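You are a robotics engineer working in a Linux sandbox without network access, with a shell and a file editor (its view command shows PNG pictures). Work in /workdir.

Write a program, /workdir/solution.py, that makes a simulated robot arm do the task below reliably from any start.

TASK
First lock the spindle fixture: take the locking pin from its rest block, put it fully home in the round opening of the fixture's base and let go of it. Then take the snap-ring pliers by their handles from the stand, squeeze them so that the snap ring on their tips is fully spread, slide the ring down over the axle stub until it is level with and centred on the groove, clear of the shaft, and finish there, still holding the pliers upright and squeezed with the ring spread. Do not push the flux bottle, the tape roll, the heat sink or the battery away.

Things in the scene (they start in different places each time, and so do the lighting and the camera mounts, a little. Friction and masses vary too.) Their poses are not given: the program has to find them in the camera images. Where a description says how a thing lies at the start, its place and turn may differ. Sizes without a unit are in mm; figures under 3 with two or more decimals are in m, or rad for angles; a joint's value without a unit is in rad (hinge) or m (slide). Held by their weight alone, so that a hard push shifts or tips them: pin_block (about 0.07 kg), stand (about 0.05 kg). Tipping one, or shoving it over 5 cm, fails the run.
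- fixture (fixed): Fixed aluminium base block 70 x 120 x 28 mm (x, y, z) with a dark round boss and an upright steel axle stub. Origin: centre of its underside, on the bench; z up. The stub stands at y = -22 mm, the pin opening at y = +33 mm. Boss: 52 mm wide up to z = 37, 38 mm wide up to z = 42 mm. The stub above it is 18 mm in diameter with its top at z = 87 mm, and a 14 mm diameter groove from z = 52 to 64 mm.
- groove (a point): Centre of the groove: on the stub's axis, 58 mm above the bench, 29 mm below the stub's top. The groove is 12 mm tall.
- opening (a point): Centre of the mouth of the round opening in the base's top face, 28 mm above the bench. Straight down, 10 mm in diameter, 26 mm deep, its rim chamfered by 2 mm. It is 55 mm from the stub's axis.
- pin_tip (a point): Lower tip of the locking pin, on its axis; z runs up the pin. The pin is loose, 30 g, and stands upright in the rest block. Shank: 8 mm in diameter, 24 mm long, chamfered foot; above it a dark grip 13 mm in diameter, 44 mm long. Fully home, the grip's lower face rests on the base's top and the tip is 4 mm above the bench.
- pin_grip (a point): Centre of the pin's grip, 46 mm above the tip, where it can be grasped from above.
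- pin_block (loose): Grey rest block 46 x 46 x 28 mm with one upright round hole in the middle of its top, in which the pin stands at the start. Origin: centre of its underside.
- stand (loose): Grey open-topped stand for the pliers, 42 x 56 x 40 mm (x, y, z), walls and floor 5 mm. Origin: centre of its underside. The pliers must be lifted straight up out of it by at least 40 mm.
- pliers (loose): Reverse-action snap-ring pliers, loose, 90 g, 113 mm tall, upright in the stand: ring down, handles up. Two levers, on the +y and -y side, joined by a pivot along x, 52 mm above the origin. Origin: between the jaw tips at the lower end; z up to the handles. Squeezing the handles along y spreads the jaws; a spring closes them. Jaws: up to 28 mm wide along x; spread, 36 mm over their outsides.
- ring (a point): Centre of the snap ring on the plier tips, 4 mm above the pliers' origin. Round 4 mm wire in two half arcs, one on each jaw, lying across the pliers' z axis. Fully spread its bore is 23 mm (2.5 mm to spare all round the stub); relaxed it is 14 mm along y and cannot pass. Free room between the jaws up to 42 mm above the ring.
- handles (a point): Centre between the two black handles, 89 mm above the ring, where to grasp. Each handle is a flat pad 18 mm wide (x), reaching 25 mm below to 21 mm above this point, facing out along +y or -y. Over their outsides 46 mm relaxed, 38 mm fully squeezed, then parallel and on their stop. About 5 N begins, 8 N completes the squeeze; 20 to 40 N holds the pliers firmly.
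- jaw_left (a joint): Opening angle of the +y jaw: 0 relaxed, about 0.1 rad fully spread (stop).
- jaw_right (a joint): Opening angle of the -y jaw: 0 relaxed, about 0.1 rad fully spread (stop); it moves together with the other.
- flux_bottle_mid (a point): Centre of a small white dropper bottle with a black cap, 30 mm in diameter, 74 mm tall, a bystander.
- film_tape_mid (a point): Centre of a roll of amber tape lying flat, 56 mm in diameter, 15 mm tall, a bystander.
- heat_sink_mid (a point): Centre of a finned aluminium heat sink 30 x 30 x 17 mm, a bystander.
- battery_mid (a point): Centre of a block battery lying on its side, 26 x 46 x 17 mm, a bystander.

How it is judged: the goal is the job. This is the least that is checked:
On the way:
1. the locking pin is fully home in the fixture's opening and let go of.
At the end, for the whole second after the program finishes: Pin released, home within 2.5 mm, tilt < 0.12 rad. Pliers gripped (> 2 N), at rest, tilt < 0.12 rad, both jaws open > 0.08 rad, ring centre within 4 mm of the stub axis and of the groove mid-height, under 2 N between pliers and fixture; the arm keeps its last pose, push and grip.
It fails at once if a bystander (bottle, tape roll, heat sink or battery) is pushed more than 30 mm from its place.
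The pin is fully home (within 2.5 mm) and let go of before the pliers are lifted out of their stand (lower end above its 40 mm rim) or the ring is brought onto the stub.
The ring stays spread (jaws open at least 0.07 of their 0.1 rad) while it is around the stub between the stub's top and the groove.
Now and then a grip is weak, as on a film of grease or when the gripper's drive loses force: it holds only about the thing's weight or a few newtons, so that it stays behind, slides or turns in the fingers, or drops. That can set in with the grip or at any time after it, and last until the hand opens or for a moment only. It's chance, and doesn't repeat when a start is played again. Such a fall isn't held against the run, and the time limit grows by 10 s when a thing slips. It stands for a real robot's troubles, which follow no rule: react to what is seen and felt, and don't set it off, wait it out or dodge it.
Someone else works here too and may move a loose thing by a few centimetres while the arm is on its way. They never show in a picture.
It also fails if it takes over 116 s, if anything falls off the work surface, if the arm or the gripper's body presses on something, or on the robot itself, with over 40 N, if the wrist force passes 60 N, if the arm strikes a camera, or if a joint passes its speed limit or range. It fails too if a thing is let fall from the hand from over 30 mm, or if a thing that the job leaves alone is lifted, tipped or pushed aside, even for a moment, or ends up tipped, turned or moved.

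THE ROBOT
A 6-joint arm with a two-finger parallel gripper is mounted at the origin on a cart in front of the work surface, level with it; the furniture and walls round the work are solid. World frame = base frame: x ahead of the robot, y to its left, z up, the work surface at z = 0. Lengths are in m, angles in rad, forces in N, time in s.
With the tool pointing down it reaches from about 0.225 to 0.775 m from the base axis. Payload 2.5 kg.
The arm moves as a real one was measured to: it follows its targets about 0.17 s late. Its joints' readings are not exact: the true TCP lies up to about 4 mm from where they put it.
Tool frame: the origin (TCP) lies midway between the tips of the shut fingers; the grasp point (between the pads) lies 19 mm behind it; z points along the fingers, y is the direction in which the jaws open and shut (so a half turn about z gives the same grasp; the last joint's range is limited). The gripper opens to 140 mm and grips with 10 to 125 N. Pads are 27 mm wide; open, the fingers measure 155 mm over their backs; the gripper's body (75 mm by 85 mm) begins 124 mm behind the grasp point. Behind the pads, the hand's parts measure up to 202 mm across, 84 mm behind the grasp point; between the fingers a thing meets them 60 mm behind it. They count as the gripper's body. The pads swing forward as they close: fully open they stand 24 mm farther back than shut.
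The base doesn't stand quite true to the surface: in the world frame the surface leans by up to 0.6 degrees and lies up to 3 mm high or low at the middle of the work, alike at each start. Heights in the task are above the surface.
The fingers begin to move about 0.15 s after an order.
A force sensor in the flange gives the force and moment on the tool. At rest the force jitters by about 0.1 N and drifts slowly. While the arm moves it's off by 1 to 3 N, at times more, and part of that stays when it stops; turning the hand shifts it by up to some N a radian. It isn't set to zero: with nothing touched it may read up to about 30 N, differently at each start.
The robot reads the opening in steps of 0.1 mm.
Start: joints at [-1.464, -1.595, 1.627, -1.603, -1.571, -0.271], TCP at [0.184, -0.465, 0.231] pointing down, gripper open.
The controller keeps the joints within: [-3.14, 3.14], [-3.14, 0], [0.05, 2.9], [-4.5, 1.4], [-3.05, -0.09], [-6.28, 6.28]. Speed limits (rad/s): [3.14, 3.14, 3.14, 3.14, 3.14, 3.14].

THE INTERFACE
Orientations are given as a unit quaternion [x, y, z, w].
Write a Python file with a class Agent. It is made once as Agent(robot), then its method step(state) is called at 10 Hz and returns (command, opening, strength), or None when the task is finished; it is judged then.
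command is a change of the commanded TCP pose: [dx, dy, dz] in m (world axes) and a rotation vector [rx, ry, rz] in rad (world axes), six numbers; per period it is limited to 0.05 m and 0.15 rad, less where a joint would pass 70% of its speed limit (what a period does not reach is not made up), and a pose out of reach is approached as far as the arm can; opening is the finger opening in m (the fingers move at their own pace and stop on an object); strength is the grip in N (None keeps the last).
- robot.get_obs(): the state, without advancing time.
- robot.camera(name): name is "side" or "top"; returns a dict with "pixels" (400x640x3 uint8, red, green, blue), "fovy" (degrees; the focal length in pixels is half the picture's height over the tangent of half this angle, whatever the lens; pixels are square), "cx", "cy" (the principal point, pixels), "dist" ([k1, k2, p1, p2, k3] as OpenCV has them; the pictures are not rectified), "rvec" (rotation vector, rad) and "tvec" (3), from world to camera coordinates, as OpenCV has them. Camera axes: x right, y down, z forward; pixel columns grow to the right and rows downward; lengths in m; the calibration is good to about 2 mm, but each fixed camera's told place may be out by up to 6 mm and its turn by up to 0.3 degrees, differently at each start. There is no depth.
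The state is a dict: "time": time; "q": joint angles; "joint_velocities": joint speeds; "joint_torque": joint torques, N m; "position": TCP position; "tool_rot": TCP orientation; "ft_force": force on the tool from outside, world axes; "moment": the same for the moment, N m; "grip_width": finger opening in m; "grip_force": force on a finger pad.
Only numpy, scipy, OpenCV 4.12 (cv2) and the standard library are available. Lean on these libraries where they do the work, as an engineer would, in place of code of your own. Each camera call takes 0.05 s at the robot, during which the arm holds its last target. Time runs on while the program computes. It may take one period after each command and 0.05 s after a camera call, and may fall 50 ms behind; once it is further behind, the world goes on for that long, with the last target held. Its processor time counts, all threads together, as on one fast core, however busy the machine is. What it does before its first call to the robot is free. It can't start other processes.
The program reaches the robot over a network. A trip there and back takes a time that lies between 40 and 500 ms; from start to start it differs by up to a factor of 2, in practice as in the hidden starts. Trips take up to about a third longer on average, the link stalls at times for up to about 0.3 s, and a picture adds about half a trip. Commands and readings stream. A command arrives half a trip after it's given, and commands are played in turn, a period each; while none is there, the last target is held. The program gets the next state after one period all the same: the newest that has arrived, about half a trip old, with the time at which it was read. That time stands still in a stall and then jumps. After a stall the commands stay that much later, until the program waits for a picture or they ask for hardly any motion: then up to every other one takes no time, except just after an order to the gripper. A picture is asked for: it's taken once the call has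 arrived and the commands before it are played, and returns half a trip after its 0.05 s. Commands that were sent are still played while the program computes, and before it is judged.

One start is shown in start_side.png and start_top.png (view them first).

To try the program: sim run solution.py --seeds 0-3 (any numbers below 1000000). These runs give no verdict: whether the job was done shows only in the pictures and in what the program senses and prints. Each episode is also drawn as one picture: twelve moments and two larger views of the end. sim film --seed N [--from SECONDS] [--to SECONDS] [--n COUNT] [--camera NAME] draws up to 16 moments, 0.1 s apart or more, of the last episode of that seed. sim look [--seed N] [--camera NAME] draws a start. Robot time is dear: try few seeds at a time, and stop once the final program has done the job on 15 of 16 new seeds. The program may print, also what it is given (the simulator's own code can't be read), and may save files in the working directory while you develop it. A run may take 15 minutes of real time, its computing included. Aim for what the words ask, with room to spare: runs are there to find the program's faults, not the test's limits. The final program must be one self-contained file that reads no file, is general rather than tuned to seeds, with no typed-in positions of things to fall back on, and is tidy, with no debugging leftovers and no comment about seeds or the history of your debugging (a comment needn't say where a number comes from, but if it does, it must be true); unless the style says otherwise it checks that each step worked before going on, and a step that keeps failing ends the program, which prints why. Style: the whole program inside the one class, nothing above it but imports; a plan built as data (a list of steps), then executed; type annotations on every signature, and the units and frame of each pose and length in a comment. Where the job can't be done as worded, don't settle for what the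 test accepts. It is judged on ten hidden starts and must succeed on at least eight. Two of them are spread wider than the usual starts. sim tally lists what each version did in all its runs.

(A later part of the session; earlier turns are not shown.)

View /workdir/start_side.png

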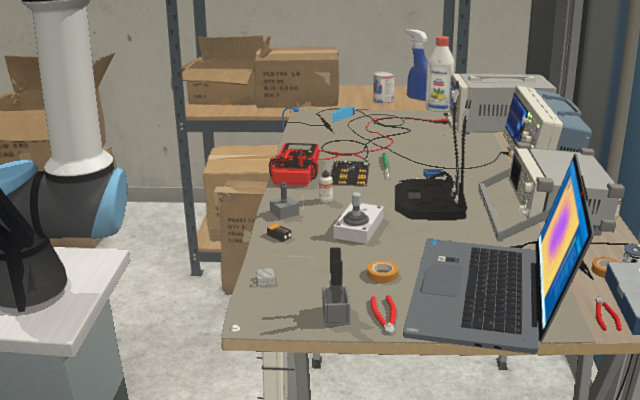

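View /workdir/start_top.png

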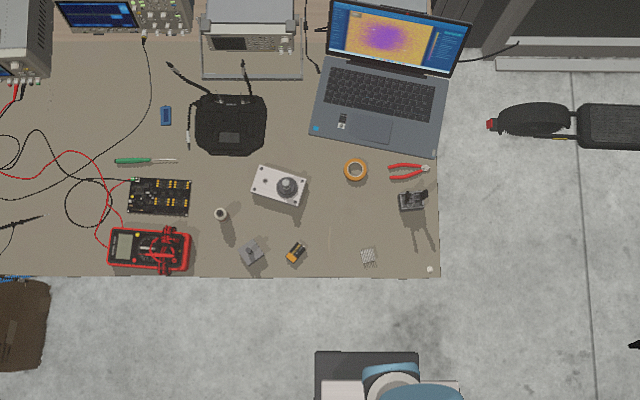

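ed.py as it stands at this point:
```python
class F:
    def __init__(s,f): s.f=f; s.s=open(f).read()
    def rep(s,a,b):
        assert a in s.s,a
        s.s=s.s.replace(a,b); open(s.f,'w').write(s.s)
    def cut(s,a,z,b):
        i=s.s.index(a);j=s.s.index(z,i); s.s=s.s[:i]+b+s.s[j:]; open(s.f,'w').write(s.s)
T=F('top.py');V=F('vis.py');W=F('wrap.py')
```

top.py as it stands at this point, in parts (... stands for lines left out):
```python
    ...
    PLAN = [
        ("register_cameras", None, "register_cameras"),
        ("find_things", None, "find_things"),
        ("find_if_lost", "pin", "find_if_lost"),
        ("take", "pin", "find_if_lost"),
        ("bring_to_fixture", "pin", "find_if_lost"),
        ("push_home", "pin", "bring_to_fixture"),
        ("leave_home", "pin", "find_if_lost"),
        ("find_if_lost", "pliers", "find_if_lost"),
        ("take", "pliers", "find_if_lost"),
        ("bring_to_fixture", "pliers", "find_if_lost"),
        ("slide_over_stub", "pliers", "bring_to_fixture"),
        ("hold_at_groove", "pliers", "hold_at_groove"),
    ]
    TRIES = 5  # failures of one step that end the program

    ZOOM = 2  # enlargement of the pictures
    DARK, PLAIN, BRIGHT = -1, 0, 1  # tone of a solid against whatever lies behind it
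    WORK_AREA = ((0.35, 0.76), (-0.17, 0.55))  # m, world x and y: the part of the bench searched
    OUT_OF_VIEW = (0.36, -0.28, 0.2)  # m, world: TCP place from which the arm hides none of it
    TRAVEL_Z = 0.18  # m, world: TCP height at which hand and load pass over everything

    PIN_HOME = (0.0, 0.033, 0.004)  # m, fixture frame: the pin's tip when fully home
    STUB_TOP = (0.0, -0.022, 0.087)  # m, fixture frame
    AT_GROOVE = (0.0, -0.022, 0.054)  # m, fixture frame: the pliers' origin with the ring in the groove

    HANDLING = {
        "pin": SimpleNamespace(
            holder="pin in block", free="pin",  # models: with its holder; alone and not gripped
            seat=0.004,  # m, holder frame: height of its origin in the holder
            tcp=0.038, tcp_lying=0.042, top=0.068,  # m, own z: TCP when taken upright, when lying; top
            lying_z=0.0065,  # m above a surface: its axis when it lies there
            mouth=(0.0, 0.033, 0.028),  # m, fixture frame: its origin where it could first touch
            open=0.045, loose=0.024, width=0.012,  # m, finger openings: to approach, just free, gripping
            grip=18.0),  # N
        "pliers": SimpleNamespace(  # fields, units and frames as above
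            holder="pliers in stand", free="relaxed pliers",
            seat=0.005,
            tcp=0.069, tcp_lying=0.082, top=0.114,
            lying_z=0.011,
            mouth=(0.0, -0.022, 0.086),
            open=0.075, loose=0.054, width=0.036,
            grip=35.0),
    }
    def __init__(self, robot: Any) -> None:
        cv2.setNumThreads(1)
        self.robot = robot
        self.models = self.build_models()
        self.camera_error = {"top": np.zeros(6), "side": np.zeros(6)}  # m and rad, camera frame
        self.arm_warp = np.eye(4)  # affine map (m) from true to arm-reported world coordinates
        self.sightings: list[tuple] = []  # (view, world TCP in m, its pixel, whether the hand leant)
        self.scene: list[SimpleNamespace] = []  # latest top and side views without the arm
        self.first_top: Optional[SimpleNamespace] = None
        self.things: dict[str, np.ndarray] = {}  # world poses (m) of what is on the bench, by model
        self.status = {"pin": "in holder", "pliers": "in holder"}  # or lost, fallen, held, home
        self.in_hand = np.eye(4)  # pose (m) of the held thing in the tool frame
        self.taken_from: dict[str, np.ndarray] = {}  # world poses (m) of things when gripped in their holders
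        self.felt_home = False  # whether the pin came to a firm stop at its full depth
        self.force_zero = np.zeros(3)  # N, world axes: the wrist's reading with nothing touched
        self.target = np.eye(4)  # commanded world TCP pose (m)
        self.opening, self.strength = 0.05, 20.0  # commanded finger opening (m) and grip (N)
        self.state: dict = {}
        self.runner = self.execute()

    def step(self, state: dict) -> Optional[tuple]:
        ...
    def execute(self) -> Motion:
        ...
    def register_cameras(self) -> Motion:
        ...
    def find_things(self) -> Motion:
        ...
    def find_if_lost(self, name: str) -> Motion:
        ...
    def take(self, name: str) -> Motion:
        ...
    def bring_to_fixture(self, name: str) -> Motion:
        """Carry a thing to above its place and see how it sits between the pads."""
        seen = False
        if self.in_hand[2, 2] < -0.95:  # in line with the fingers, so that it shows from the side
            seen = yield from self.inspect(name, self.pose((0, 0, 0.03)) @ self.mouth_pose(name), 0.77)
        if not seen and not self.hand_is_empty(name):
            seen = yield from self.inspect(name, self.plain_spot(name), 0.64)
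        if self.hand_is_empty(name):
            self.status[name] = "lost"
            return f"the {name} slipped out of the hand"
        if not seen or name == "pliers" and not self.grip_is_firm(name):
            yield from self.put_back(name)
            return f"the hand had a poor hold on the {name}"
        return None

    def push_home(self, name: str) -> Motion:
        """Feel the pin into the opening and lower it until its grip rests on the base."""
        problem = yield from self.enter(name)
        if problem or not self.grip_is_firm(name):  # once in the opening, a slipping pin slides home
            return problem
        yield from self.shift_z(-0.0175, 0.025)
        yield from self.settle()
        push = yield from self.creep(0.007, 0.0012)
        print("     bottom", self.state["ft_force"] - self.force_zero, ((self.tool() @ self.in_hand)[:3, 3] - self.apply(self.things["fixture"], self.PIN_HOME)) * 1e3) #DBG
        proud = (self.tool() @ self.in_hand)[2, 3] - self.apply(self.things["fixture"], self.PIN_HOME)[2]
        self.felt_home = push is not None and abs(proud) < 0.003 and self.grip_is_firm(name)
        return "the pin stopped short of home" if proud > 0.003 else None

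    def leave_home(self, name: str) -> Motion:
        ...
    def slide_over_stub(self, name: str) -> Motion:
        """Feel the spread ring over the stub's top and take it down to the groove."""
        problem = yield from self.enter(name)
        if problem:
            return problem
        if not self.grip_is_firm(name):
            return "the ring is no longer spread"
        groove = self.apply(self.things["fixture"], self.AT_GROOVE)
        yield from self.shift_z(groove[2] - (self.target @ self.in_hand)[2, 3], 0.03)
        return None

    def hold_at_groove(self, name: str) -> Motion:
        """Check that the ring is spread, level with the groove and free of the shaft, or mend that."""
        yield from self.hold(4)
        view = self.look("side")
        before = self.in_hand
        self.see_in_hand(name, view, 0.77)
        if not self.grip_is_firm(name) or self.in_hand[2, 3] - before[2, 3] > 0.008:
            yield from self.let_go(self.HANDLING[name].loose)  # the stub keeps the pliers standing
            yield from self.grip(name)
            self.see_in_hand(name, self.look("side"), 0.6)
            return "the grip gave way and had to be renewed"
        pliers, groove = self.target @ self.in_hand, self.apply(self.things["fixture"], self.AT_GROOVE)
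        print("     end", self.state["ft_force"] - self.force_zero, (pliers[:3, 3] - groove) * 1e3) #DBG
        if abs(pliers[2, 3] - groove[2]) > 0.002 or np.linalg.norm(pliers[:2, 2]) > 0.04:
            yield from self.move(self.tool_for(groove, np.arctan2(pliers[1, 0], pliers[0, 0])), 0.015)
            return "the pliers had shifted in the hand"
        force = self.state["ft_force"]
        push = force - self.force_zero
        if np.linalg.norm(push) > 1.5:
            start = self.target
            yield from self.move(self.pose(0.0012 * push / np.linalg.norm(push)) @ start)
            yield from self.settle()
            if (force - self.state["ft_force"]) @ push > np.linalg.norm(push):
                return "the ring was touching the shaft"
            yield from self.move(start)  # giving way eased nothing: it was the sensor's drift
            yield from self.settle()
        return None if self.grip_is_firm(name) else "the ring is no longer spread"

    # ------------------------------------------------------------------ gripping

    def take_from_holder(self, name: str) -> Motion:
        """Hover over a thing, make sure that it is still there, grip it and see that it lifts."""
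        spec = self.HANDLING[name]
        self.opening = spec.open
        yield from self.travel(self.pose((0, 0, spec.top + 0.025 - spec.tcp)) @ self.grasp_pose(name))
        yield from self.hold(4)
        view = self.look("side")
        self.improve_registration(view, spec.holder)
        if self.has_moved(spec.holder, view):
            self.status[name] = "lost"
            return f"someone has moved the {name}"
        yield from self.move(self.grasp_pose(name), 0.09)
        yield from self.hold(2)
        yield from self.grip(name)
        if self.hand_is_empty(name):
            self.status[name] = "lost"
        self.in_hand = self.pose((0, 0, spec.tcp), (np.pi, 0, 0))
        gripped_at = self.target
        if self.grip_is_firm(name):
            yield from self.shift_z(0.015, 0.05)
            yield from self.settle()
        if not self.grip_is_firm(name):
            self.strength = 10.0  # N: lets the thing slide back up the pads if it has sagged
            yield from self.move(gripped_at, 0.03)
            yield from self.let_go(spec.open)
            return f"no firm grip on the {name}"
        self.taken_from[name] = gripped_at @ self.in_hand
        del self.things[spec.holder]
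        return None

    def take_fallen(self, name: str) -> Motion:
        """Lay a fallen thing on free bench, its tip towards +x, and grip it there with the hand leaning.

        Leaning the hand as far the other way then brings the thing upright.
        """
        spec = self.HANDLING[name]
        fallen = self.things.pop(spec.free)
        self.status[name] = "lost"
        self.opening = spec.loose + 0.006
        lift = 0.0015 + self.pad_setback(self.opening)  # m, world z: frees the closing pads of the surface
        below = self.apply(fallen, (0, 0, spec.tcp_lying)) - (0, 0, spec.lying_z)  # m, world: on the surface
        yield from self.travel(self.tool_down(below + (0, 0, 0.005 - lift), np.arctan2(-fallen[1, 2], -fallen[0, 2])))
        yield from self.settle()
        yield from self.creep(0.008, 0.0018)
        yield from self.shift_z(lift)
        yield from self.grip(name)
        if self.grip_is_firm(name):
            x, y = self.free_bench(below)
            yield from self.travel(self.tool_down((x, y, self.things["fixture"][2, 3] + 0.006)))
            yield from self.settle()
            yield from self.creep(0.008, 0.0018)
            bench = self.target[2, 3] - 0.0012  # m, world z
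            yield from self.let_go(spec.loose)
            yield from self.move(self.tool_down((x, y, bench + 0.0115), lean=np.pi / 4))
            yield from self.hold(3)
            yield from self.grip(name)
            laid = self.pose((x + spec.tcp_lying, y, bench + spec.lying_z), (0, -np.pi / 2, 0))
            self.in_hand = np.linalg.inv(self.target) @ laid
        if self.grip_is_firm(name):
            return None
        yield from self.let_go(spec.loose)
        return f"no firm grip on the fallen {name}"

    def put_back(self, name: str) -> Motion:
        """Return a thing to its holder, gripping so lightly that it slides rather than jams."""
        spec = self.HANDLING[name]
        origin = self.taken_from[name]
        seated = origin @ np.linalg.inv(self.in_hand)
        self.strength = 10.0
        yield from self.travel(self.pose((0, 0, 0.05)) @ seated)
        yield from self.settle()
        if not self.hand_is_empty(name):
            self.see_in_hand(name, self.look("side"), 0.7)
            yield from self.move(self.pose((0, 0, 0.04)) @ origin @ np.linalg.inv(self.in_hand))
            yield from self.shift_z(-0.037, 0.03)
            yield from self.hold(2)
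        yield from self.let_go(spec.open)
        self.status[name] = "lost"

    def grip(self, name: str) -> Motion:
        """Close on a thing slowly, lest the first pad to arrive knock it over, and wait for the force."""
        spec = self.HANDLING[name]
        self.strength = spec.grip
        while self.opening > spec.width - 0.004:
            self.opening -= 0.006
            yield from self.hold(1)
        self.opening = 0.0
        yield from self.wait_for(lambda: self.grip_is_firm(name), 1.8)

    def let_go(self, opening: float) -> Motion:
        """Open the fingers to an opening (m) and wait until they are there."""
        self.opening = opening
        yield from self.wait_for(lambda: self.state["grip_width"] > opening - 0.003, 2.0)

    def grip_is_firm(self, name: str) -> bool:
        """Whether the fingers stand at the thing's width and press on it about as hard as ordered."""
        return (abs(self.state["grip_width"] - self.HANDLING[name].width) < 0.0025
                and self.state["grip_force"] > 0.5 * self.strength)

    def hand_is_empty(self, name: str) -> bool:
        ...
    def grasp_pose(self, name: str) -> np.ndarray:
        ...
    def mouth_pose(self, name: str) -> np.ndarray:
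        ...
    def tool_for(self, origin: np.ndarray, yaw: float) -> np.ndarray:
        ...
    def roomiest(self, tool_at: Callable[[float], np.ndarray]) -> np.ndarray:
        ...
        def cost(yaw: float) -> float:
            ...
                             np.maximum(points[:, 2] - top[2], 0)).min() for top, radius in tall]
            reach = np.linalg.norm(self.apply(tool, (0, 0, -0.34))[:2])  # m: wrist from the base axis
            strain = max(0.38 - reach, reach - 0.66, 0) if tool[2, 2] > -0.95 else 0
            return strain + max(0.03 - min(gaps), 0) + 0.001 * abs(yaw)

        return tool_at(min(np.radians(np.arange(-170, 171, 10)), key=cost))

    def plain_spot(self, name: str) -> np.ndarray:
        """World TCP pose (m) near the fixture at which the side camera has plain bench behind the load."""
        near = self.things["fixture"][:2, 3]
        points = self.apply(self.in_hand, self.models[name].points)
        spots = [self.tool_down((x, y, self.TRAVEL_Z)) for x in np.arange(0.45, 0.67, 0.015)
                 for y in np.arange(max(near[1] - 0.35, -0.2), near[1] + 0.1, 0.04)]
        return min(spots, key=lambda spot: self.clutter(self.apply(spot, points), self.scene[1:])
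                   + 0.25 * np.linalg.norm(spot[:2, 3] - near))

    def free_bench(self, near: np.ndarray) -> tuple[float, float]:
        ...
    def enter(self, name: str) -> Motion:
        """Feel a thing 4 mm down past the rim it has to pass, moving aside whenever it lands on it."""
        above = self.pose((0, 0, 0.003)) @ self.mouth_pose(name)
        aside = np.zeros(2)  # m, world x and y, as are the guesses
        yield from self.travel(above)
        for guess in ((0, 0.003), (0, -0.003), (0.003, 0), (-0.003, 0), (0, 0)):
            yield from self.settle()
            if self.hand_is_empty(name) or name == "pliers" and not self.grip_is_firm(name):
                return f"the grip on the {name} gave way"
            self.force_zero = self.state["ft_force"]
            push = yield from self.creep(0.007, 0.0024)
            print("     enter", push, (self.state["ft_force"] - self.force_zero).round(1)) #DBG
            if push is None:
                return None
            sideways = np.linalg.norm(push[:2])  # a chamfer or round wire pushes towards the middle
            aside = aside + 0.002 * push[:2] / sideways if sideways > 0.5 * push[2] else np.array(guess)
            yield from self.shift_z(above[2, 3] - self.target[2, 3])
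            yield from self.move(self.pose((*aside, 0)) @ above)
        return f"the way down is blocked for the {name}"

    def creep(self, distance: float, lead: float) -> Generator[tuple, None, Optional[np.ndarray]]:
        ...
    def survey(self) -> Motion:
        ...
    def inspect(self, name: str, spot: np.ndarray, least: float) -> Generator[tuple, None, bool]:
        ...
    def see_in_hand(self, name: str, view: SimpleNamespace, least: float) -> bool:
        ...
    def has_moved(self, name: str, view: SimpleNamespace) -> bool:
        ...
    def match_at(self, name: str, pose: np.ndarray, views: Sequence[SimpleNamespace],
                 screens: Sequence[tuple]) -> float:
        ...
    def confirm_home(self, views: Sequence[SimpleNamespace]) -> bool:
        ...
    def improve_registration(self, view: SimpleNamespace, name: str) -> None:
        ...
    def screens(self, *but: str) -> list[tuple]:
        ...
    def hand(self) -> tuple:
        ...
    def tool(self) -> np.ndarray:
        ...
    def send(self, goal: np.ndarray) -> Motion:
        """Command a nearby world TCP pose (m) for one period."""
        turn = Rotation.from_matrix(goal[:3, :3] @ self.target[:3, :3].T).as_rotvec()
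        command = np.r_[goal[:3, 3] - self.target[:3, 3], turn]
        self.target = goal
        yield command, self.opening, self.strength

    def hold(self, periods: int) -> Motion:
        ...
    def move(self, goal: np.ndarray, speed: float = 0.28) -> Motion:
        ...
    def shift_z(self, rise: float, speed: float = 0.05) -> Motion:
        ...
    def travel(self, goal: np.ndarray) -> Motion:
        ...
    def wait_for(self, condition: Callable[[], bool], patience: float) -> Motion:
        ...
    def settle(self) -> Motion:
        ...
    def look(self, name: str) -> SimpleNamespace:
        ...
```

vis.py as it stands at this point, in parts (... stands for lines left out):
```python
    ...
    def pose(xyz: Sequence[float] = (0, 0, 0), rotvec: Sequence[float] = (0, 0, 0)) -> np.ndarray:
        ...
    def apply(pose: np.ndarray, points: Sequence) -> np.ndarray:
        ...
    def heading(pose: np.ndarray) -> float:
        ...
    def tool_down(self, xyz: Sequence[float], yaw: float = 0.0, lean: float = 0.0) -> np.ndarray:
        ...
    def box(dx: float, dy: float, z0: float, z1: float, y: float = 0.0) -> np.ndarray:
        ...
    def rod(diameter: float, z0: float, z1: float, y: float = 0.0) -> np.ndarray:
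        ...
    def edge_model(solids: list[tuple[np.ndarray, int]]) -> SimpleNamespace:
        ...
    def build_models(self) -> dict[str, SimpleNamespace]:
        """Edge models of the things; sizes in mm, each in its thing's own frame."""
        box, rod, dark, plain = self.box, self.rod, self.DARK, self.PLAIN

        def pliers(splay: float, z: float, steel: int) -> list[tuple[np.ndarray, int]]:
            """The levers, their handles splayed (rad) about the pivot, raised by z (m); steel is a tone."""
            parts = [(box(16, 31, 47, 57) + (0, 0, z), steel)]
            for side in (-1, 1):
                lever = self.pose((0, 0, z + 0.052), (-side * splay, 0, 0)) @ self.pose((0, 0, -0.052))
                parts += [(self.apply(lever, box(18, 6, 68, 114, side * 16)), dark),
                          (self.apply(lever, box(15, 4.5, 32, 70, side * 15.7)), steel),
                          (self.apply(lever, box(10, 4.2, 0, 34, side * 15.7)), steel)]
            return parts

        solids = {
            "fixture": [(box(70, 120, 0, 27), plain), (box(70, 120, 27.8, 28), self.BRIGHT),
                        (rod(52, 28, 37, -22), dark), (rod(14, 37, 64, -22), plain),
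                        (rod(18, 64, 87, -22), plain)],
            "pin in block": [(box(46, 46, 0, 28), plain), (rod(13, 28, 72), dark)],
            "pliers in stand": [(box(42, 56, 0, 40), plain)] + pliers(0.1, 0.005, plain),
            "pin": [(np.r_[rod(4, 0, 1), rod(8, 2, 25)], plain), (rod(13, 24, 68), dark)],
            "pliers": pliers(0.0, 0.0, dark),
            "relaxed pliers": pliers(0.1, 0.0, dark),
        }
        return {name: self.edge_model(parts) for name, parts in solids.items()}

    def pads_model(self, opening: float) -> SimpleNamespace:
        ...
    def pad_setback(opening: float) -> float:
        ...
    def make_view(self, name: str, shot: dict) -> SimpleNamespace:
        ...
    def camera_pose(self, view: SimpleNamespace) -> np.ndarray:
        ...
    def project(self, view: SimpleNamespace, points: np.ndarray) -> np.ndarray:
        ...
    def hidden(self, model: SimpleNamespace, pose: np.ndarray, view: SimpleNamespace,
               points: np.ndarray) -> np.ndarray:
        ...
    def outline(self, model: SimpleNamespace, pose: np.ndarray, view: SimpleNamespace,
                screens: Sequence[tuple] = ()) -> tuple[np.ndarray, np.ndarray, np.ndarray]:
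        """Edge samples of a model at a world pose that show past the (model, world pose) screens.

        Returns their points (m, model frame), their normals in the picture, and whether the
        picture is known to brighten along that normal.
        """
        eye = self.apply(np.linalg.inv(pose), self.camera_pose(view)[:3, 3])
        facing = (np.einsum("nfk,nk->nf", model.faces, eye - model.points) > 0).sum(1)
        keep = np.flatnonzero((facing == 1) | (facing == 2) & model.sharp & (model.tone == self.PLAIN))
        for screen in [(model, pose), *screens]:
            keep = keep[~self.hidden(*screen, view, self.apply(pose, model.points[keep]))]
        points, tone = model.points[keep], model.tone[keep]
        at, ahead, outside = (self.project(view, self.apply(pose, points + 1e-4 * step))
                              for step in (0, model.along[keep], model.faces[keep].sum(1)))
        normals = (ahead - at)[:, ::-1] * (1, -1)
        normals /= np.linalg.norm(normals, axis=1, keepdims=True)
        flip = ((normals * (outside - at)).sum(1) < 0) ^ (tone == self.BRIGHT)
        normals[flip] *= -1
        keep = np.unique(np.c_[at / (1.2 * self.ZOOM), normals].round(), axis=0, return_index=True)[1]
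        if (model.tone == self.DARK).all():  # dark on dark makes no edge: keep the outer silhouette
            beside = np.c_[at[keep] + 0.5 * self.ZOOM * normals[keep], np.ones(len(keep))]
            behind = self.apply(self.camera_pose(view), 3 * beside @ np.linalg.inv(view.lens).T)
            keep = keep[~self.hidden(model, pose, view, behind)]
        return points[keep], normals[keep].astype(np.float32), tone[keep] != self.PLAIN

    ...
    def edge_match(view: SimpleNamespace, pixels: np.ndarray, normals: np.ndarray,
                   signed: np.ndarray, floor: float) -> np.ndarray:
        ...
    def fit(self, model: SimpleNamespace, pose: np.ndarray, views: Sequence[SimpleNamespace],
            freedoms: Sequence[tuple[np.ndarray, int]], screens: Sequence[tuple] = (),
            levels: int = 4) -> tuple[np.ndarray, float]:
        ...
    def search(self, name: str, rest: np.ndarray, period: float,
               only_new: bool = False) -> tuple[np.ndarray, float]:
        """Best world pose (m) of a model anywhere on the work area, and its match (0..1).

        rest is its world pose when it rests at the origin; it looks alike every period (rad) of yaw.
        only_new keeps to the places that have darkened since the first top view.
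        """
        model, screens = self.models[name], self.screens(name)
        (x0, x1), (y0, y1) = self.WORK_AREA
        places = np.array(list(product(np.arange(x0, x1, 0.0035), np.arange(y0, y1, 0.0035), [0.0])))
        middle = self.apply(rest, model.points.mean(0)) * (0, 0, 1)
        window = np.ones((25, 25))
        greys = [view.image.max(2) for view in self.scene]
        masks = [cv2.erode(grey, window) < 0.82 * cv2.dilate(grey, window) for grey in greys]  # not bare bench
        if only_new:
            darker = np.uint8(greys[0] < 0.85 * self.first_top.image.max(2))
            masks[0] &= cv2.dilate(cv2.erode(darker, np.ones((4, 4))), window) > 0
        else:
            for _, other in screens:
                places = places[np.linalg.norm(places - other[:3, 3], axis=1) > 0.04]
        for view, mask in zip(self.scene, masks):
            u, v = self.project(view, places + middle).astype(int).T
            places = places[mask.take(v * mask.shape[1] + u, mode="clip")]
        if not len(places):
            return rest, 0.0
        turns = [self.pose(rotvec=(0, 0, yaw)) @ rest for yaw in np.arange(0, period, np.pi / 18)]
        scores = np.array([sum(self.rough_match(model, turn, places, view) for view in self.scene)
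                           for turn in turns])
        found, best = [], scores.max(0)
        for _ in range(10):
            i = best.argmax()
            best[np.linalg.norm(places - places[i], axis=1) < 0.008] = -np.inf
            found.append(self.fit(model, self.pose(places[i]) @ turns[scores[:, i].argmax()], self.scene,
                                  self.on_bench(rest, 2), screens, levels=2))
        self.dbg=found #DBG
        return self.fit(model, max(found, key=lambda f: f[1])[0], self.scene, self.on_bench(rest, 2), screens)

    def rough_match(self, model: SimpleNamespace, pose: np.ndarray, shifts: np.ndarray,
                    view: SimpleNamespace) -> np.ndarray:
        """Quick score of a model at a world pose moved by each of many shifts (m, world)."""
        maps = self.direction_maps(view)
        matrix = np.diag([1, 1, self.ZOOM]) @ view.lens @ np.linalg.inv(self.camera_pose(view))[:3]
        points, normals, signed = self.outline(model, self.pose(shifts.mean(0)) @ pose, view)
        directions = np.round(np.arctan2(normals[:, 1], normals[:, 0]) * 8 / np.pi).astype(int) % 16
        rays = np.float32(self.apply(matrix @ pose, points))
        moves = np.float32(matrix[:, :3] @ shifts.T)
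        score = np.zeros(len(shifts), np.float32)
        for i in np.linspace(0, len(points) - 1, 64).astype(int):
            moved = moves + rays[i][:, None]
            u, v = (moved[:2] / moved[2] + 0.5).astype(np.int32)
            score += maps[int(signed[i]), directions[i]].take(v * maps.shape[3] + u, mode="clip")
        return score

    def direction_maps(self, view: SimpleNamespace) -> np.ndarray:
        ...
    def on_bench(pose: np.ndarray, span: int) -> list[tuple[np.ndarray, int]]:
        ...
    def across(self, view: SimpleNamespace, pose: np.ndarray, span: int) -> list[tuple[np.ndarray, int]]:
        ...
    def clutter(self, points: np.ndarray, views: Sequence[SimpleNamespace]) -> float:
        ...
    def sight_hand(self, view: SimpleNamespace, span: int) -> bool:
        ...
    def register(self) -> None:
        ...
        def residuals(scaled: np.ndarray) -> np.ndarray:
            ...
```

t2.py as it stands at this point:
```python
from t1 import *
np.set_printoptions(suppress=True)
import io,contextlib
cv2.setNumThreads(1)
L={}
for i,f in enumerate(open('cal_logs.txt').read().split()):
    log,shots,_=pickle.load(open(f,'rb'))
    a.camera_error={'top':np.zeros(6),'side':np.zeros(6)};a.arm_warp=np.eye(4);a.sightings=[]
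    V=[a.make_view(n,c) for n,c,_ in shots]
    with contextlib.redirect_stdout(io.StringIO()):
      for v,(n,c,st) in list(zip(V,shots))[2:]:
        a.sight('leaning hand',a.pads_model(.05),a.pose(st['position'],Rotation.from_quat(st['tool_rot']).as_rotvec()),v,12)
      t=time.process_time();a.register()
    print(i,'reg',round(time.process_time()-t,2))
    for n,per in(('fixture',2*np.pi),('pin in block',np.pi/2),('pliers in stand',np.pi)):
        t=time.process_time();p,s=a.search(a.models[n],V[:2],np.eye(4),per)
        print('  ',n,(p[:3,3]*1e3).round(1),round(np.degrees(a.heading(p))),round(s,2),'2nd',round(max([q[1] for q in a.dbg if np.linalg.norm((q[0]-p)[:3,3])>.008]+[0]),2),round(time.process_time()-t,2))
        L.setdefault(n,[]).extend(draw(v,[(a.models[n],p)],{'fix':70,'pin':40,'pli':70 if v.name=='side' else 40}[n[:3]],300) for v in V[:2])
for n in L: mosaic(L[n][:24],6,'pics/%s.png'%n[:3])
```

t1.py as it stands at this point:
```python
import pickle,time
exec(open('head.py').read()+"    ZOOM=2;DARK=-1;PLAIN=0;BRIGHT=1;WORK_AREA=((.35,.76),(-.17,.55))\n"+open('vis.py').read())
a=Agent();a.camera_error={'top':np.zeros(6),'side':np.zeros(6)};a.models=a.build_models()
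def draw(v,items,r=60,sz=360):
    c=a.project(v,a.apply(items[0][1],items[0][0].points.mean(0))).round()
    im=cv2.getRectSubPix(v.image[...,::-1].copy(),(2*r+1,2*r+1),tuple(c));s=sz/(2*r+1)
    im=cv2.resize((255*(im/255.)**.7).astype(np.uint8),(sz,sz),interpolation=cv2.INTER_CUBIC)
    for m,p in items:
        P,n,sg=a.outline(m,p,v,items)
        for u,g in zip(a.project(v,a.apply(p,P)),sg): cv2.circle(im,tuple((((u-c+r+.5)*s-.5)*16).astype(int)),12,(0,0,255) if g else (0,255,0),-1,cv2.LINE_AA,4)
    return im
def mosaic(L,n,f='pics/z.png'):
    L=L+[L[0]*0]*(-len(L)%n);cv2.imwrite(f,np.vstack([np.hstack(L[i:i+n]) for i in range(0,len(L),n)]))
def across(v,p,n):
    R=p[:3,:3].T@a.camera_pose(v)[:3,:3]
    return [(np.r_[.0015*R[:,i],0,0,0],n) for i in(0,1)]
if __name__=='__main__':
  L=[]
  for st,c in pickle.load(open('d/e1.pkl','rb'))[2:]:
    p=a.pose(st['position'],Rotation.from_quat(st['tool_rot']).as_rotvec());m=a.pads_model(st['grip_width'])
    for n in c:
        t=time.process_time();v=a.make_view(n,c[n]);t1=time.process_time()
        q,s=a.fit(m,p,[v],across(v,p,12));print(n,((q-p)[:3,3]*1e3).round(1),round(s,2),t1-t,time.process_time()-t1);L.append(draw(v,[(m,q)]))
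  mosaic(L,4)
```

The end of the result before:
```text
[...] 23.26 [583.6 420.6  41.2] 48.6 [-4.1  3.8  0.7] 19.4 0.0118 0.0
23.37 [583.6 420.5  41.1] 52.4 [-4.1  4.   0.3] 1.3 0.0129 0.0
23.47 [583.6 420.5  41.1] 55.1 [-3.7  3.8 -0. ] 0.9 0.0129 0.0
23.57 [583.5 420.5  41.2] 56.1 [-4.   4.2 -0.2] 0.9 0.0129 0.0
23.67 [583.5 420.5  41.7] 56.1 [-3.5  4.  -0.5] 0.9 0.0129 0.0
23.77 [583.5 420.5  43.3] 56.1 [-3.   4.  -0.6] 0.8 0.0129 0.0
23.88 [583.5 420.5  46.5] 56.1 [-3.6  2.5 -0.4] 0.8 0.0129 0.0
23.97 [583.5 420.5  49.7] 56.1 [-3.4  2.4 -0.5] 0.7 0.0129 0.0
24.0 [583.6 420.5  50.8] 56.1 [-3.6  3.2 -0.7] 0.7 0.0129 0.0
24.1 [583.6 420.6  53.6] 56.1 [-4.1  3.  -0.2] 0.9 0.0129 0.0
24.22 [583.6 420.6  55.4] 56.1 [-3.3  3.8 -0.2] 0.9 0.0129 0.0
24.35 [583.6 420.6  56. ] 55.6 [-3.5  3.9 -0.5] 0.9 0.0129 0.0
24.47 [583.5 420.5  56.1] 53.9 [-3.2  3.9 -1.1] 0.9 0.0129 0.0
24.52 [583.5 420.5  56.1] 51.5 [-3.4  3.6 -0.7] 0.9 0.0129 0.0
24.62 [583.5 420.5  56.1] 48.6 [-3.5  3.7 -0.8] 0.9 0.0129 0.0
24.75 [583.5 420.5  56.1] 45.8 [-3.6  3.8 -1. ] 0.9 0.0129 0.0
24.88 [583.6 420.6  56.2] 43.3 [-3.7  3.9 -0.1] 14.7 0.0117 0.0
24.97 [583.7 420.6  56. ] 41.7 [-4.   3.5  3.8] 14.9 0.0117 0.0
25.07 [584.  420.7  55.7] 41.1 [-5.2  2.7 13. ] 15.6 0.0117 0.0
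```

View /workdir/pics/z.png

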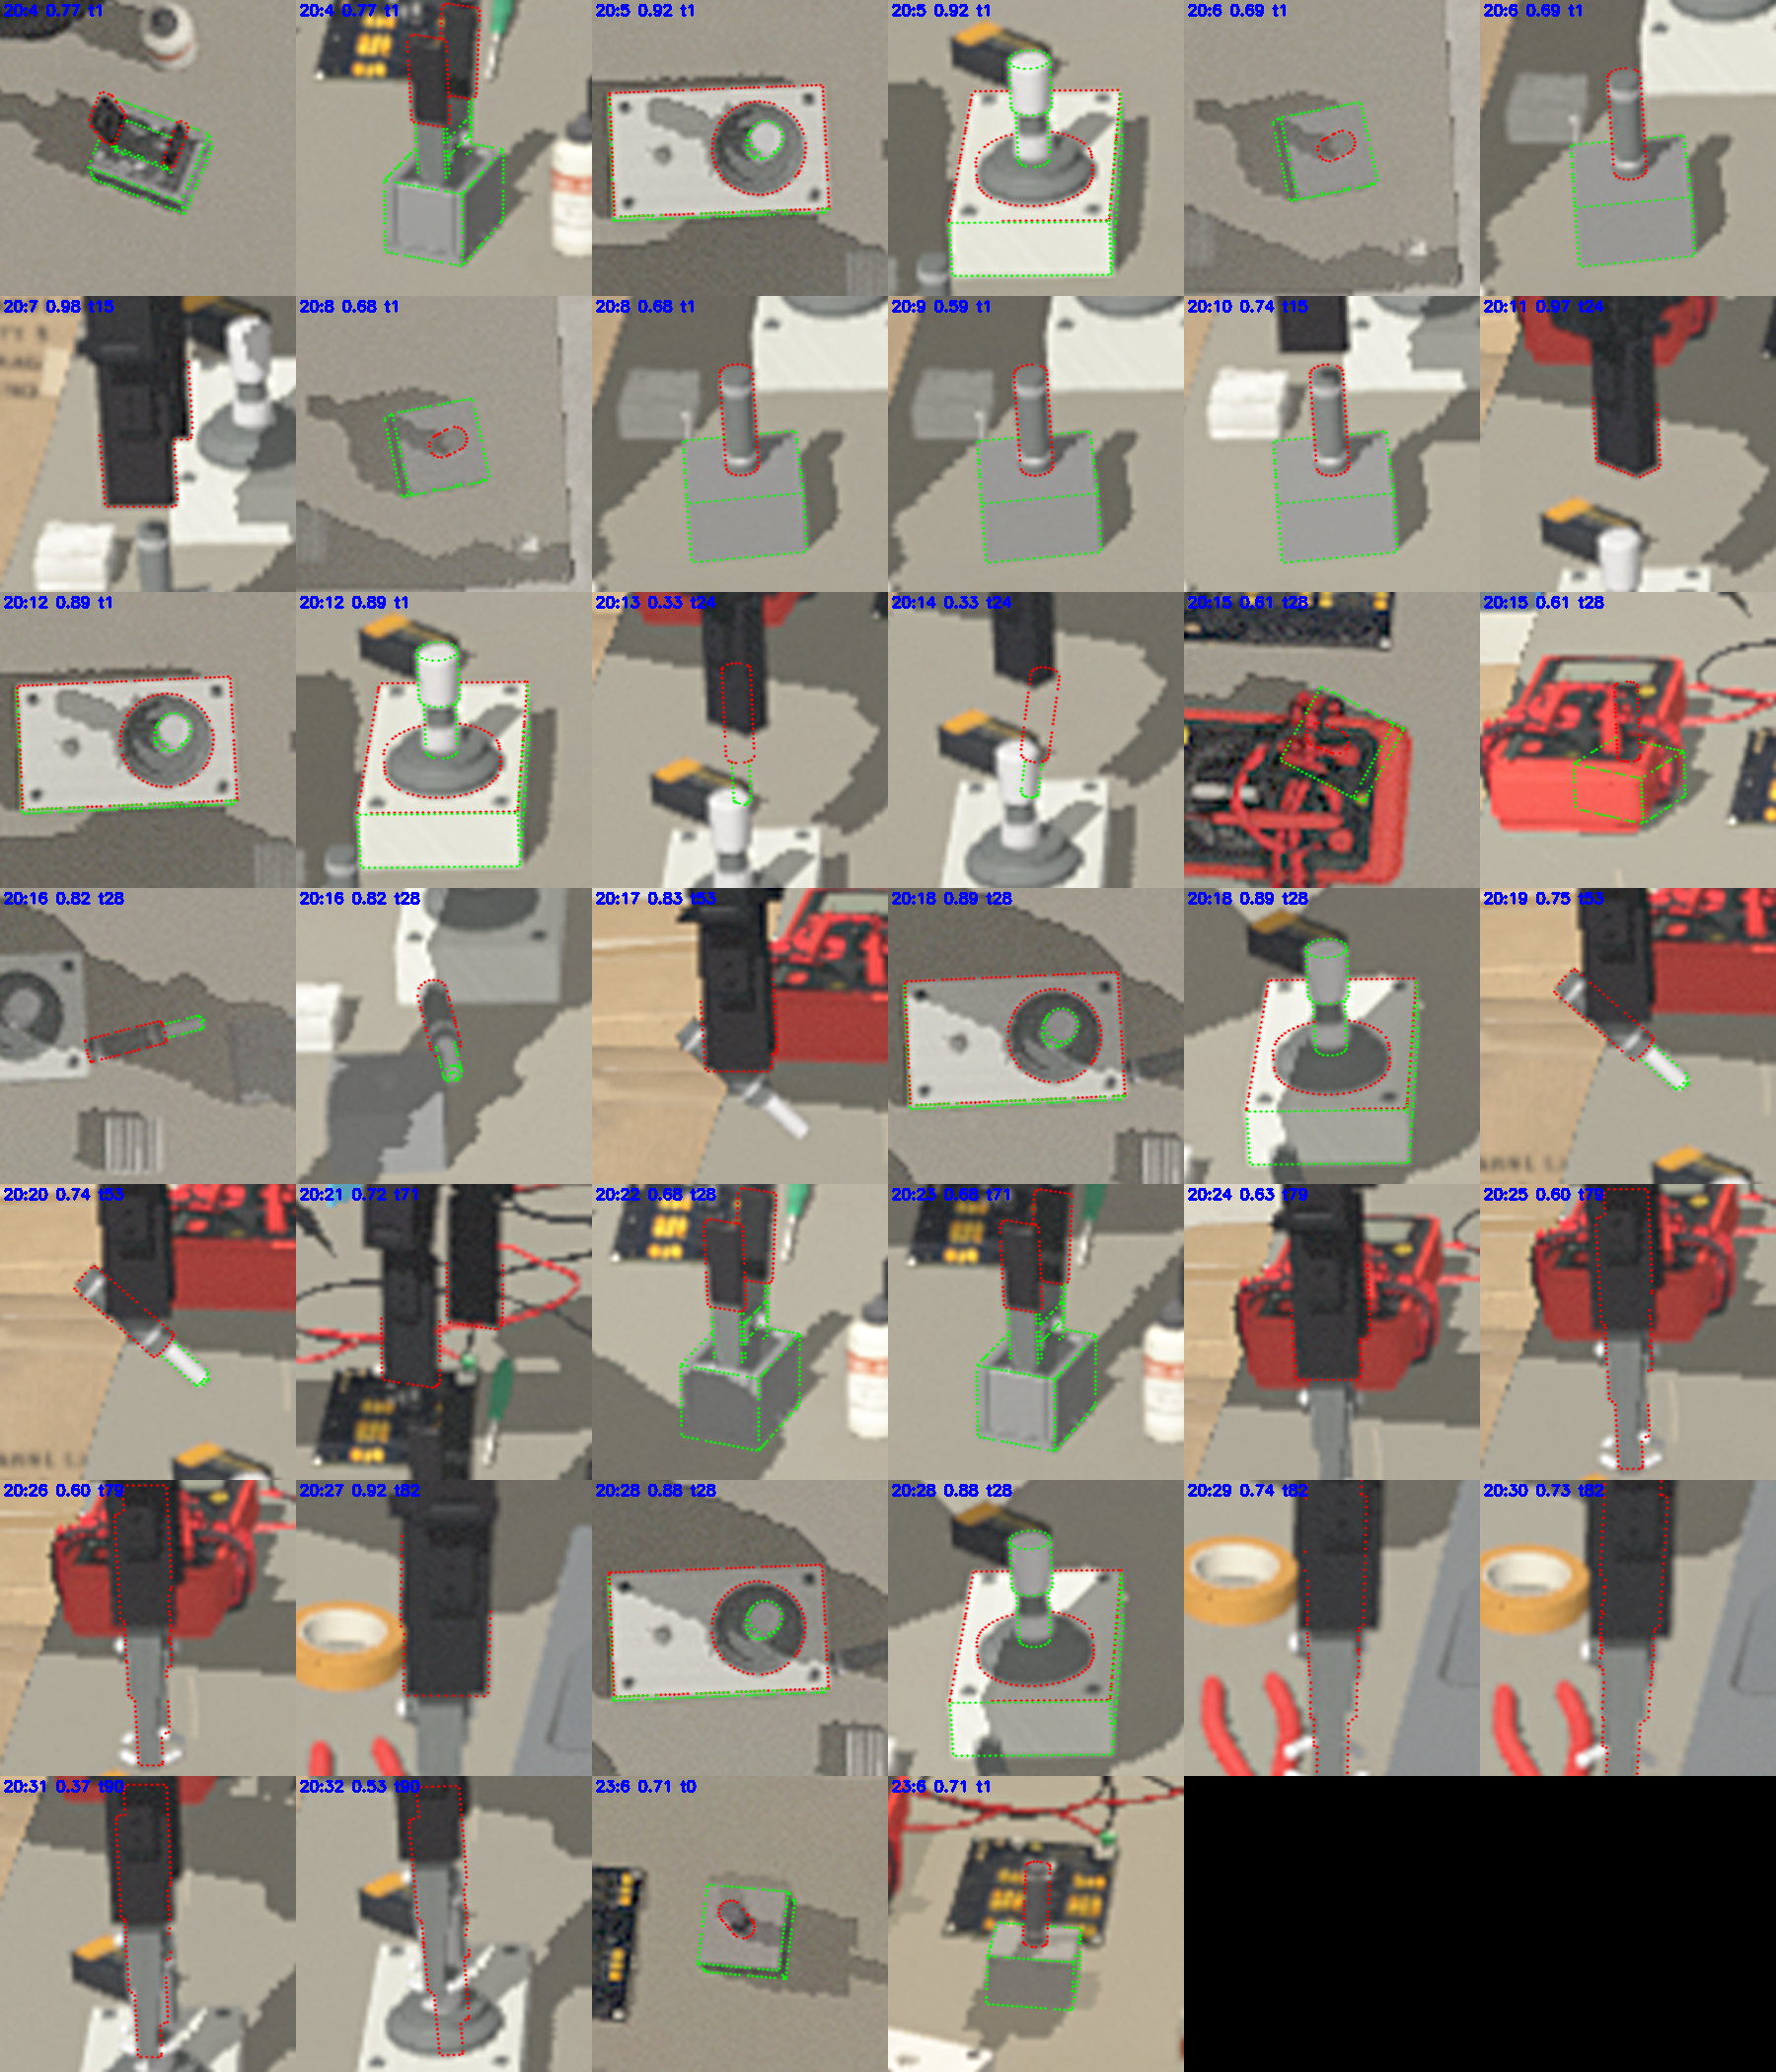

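```bash
cd /workdir; python3 - <<'E'
from ed import *
T.rep("    DARK, PLAIN, BRIGHT = -1, 0, 1  # tone of a solid against whatever lies behind it\n",
"""    # Tones of a solid: all its edges show; or just its outline, in any contrast, darker or brighter.
    FACETED, FLAT, DARK, BRIGHT = range(4)
""")
V.rep("box, rod, dark, plain = self.box, self.rod, self.DARK, self.PLAIN","box, rod, dark, faceted = self.box, self.rod, self.DARK, self.FACETED")
V.rep(", plain)",", faceted)")
V.rep("model.tone == self.PLAIN","model.tone == self.FACETED")
V.rep("tone[keep] != self.PLAIN","np.isin(tone[keep], (self.DARK, self.BRIGHT))")
V.rep("if (model.tone == self.DARK).all():  # dark on dark makes","if (model.tone != self.FACETED).all():  # like on like makes")
V.rep('"pliers": pliers(0.0, 0.0, dark),','"pliers": [part for part in pliers(0.0, 0.0, self.FLAT) if part[1] != dark],  # pads hide the handles')
V.rep("pliers(0.1, 0.0, dark)","pliers(0.1, 0.0, self.FLAT)")
V.cut("            found.append(self.fit","    def rough_match","""            pose, match = self.fit(model, self.pose(places[i]) @ turns[scores[:, i].argmax()], self.scene,
                                   self.on_bench(rest, 2), screens, levels=3)
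            found.append((pose, match - 0.6 * self.chance_match(model, pose)))
        self.dbg=found #DBG
        pose, merit = max(found, key=lambda entry: entry[1])
        return self.fit(model, pose, self.scene, self.on_bench(rest, 1), screens)[0], merit

    def chance_match(self, model: SimpleNamespace, pose: np.ndarray) -> float:
        \"\"\"Mean match of a model put a few pixels off a world pose (m) in the scene: high in clutter.\"\"\"
        ring = self.ZOOM * np.outer((5, 9), np.exp(2j * np.pi * np.arange(8) / 8)).reshape(-1, 1)
        matches = []
        for view in self.scene:
            points, normals, signed = self.outline(model, pose, view)
            pixels = self.project(view, self.apply(pose, points)) + np.dstack((ring.real, ring.imag))
            matches.append(self.edge_match(view, pixels, normals, signed, 5.0).mean())
        return float(np.mean(matches))

""")
V.rep("anywhere on the work area, and its match (0..1).","anywhere on the work area, and its match beyond chance.")
W.rep("levels>2","levels>3")
T.rep("TRAVEL_Z = 0.18 ","TRAVEL_Z = 0.19 ");T.rep("grip=18.0","grip=14.0")
T.rep("""        self.target = goal
        yield command""","""        self.target = goal
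        self.watch_grip()
        yield command""")
T.rep("    def grip_is_firm",'''    def watch_grip(self) -> None:
        """When a firm grip is felt to sag, squeeze harder and note that the load may have shifted."""
        pressing = self.opening == 0 and self.state["grip_force"] > 0.5 * self.strength
        if self.pressing and not pressing and self.opening == 0:
            self.sagged = True
            self.strength = min(self.strength + 5.0, 45.0)
        self.pressing = pressing

    def grip_is_firm''')
T.rep("        self.felt_home = False","""        self.pressing = False  # whether the pads last pressed about as hard as ordered
        self.sagged = False  # whether the grip has sagged since the load's pose was last known
        self.felt_home = False""")
T.rep("self.strength = spec.grip\n","self.strength, self.sagged = spec.grip, False\n")
T.cut("        self.taken_from: ","        self.pressing","        self.holders: dict[str, np.ndarray] = {}  # world poses (m) of the emptied holders, by model\n")
T.cut('''        yield from self.grip(name)
        if self.hand_is_empty(name):''','    def grip(self','''        yield from self.grip(name)
        if self.hand_is_empty(name):
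            self.status[name] = "lost"
        if not (yield from self.trial_lift(name)):
            return f"no firm grip on the {name}"
        self.in_hand = self.pose((0, 0, spec.tcp), (np.pi, 0, 0))
        self.holders[spec.holder] = self.things.pop(spec.holder)
        return None

    def take_fallen(self, name: str) -> Motion:
        """Lay a fallen thing on free bench, its tip towards +x, and grip it there with the hand leaning.

        Leaning the hand as far the other way then brings the thing upright.
        """
        spec = self.HANDLING[name]
        fallen = self.things.pop(spec.free)
        self.status[name] = "lost"
        self.opening = spec.loose + 0.004
        yaw = np.arctan2(-fallen[1, 2], -fallen[0, 2])
        for along in spec.tcp_lying + np.array([0, 0.01, -0.01, 0.02, 0.028]):  # m, the thing's z
            pick = self.tool_down(self.apply(fallen, (0, 0, along)) + (0, 0, 0.0025 - spec.lying_z), yaw)
            if self.pads_have_room(pick):
                break
        else:
            return f"the fingers have no room beside the fallen {name}"
        yield from self.travel(pick)
        yield from self.hold(3)
        yield from self.grip(name)
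        if not self.grip_is_firm(name):
            yield from self.let_go(spec.loose)
            return f"no firm grip on the fallen {name}"
        x, y = self.free_bench(pick[:3, 3])
        yield from self.travel(self.tool_down((x + spec.tcp_lying - along, y, self.things["fixture"][2, 3] + 0.005)))
        yield from self.settle()
        yield from self.creep(0.008, 0.0013)
        bench = self.target[2, 3] - 0.0018  # m, world z
        yield from self.let_go(spec.loose)
        yield from self.move(self.tool_down((x, y, bench + 0.011), lean=np.pi / 4))
        yield from self.hold(3)
        yield from self.grip(name)
        laid = self.pose((x + spec.tcp_lying, y, bench + spec.lying_z), (0, -np.pi / 2, 0))  # m, world
        self.in_hand = np.linalg.inv(self.target) @ laid
        return None if (yield from self.trial_lift(name)) else f"no firm grip on the fallen {name}"

    def trial_lift(self, name: str) -> Generator[tuple, None, bool]:
        """Lift a gripped thing by 8 mm; if the grip does not hold, let go of it and return False."""
        if self.grip_is_firm(name):
            yield from self.shift_z(0.008)
            yield from self.settle()
        if self.grip_is_firm(name) and not self.sagged:
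            return True
        yield from self.let_go(self.HANDLING[name].loose)
        return False

    def put_back(self, name: str) -> Motion:
        """Return a thing to its holder, gripping so lightly that it slides rather than jams."""
        spec = self.HANDLING[name]
        holder = self.holders[spec.holder]
        above = self.apply(holder, (0, 0, spec.seat + 0.04))  # m, world: the thing's origin, clear of the rim
        self.strength = 10.0
        yield from self.travel(self.tool_for(above + (0, 0, 0.03), self.heading(holder)))
        yield from self.hold(4)
        self.see_in_hand(name, self.look("side"), 0.7)
        if not self.hand_is_empty(name):
            yield from self.move(self.tool_for(above, self.heading(holder)), 0.08)
            yield from self.shift_z(-0.035, 0.03)
            yield from self.hold(2)
        yield from self.let_go(spec.open)
        self.status[name] = "lost"

''')
T.rep("    def plain_spot",'''    def pads_have_room(self, tool: np.ndarray) -> bool:
        """Whether the open pads at a world TCP pose (m) keep 1 mm off the fixture and the holders."""
        points = self.apply(tool, self.pads_model(self.opening).points)
        return all((self.apply(np.linalg.inv(pose), points) @ planes[:, :3].T + planes[:, 3]).max(1).min() > 0.001
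                   for name, pose in {**self.holders, **self.things}.items() for planes in self.models[name].planes)

    def plain_spot''')
T.rep("        if self.in_hand[2, 2] < -0.95:  # in line with the fingers, so that it shows from the side","        if self.in_hand[2, 2] < -0.95 and not self.sagged:  # in line with the fingers, and known to be")
T.rep('''        view = self.look("side")
        self.improve_registration(view, "fixture")
''','''        view = self.look("side")
        if self.hand_is_empty(name):
            return False
        self.sagged = False
        self.improve_registration(view, "fixture")
''')
T.rep("if problem or not self.grip_is_firm(name):  # once in the opening, a slipping pin slides home\n            return problem","if problem or self.sagged or not self.grip_is_firm(name):\n            return problem  # once in the opening, a slipping pin slides home when let go of")
T.rep('''        if not self.grip_is_firm(name):
            return "the ring is no''','''        if self.sagged or not self.grip_is_firm(name):
            return "the ring is no''')
T.rep('if self.hand_is_empty(name) or name == "pliers" and not self.grip_is_firm(name):','if self.sagged or self.hand_is_empty(name):')
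E
cat > t5.py <<'E'
import pickle,time,glob,io,contextlib,sys
exec(open('head.py').read()+open('top.py').read()+open('vis.py').read())
np.set_printoptions(suppress=True)
for f in open('cal_logs.txt').read().split()+sorted(glob.glob('d/s[2-9]?.pkl')+glob.glob('d/s???.pkl')):
    log,shots,fits=pickle.load(open(f,'rb'));a=Agent(None)
    V=[a.make_view(n,c) for n,c,_ in shots[:6]];a.scene=V[:2]
    with contextlib.redirect_stdout(io.StringIO()):
      for v,(n,c,st) in list(zip(V,shots))[2:]: a.state=st;a.sight_hand(v,14)
      a.register()
    print(f[-10:],end=' ')
    for n,per in(('pliers in stand',np.pi),('fixture',2*np.pi),('pin in block',np.pi/2)):
        p,s=a.search(n,np.eye(4),per);a.things[n]=p
        print('|',(p[:2,3]*1e3).round(),'%.2f/%.2f'%(s,max([q[1] for q in a.dbg if np.linalg.norm((q[0]-p)[:3,3])>.008]+[0])),np.argmax([q[1] for q in a.dbg]),end=' ')
    print()
E
OMP_NUM_THREADS=1 python3 t5.py; sed -i 's/DARK=-1;PLAIN=0;BRIGHT=1/FACETED,FLAT,DARK,BRIGHT=range(4)/' t1.py
```

```text
172568.pkl | [437. -52.] 0.58/0.30 0 | [625.  79.] 0.80/0.49 0 | [521. 289.] 0.72/0.38 0 
804567.pkl | [575.   3.] 0.62/0.31 1 | [470. 262.] 0.82/0.50 0 | [494. 404.] 0.62/0.39 0 
685445.pkl | [513.  72.] 0.59/0.37 0 | [495. 257.] 0.78/0.49 0 | [432. 381.] 0.59/0.37 0 
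087397.pkl | [494. -65.] 0.63/0.34 0 | [503.  54.] 0.72/0.51 0 | [490. 409.] 0.65/0.36 0 
615754.pkl | [633.  53.] 0.64/0.40 0 | [537. 233.] 0.81/0.51 0 | [463. 340.] 0.70/0.37 7 
394931.pkl | [561. 369.] 0.59/0.41 0 | [472. 262.] 0.80/0.50 0 | [548. -41.] 0.73/0.38 0 
530932.pkl | [598. 267.] 0.56/0.26 0 | [442. 232.] 0.80/0.54 0 | [485.  65.] 0.73/0.35 0 
843742.pkl | [612.   8.] 0.62/0.30 0 | [541. 123.] 0.80/0.53 0 | [601. 334.] 0.66/0.34 0 
731072.pkl | [483. 357.] 0.59/0.32 0 | [471.  86.] 0.79/0.50 2 | [551. -28.] 0.75/0.37 0 
656347.pkl | [504. 263.] 0.65/0.28 1 | [605. 165.] 0.77/0.47 0 | [637.  52.] 0.73/0.35 0 
817375.pkl | [452.   6.] 0.60/0.38 0 | [554. 171.] 0.81/0.52 0 | [472. 375.] 0.67/0.34 0 
134290.pkl | [478. 330.] 0.52/0.30 0 | [473. 142.] 0.77/0.50 0 | [581.  36.] 0.70/0.44 0 
763173.pkl | [608.  53.] 0.61/0.39 0 | [593. 248.] 0.81/0.50 1 | [570. 394.] 0.65/0.36 0 
851175.pkl | [567. -40.] 0.63/0.34 0 | [589. 286.] 0.79/0.49 0 | [545. 450.] 0.64/0.35 0 
066145.pkl | [581. 300.] 0.56/0.30 0 | [532. 140.] 0.80/0.50 0 | [573.  11.] 0.72/0.39 0 
824776.pkl | [518. 388.] 0.62/0.34 0 | [450. 249.] 0.81/0.49 2 | [546.  19.] 0.77/0.37 0 
d/s20.pkl | [608. 292.] 0.57/0.32 0 | [490. 121.] 0.71/0.54 0 | [465. -45.] 0.53/0.40 0 
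d/s21.pkl | [423. 399.] 0.58/0.38 0 | [513. 198.] 0.80/0.51 0 | [546. -30.] 0.73/0.36 0 
d/s23.pkl | [488. -40.] 0.60/0.36 0 | [516. 234.] 0.80/0.53 2 | [584. 420.] 0.54/0.37 0
```

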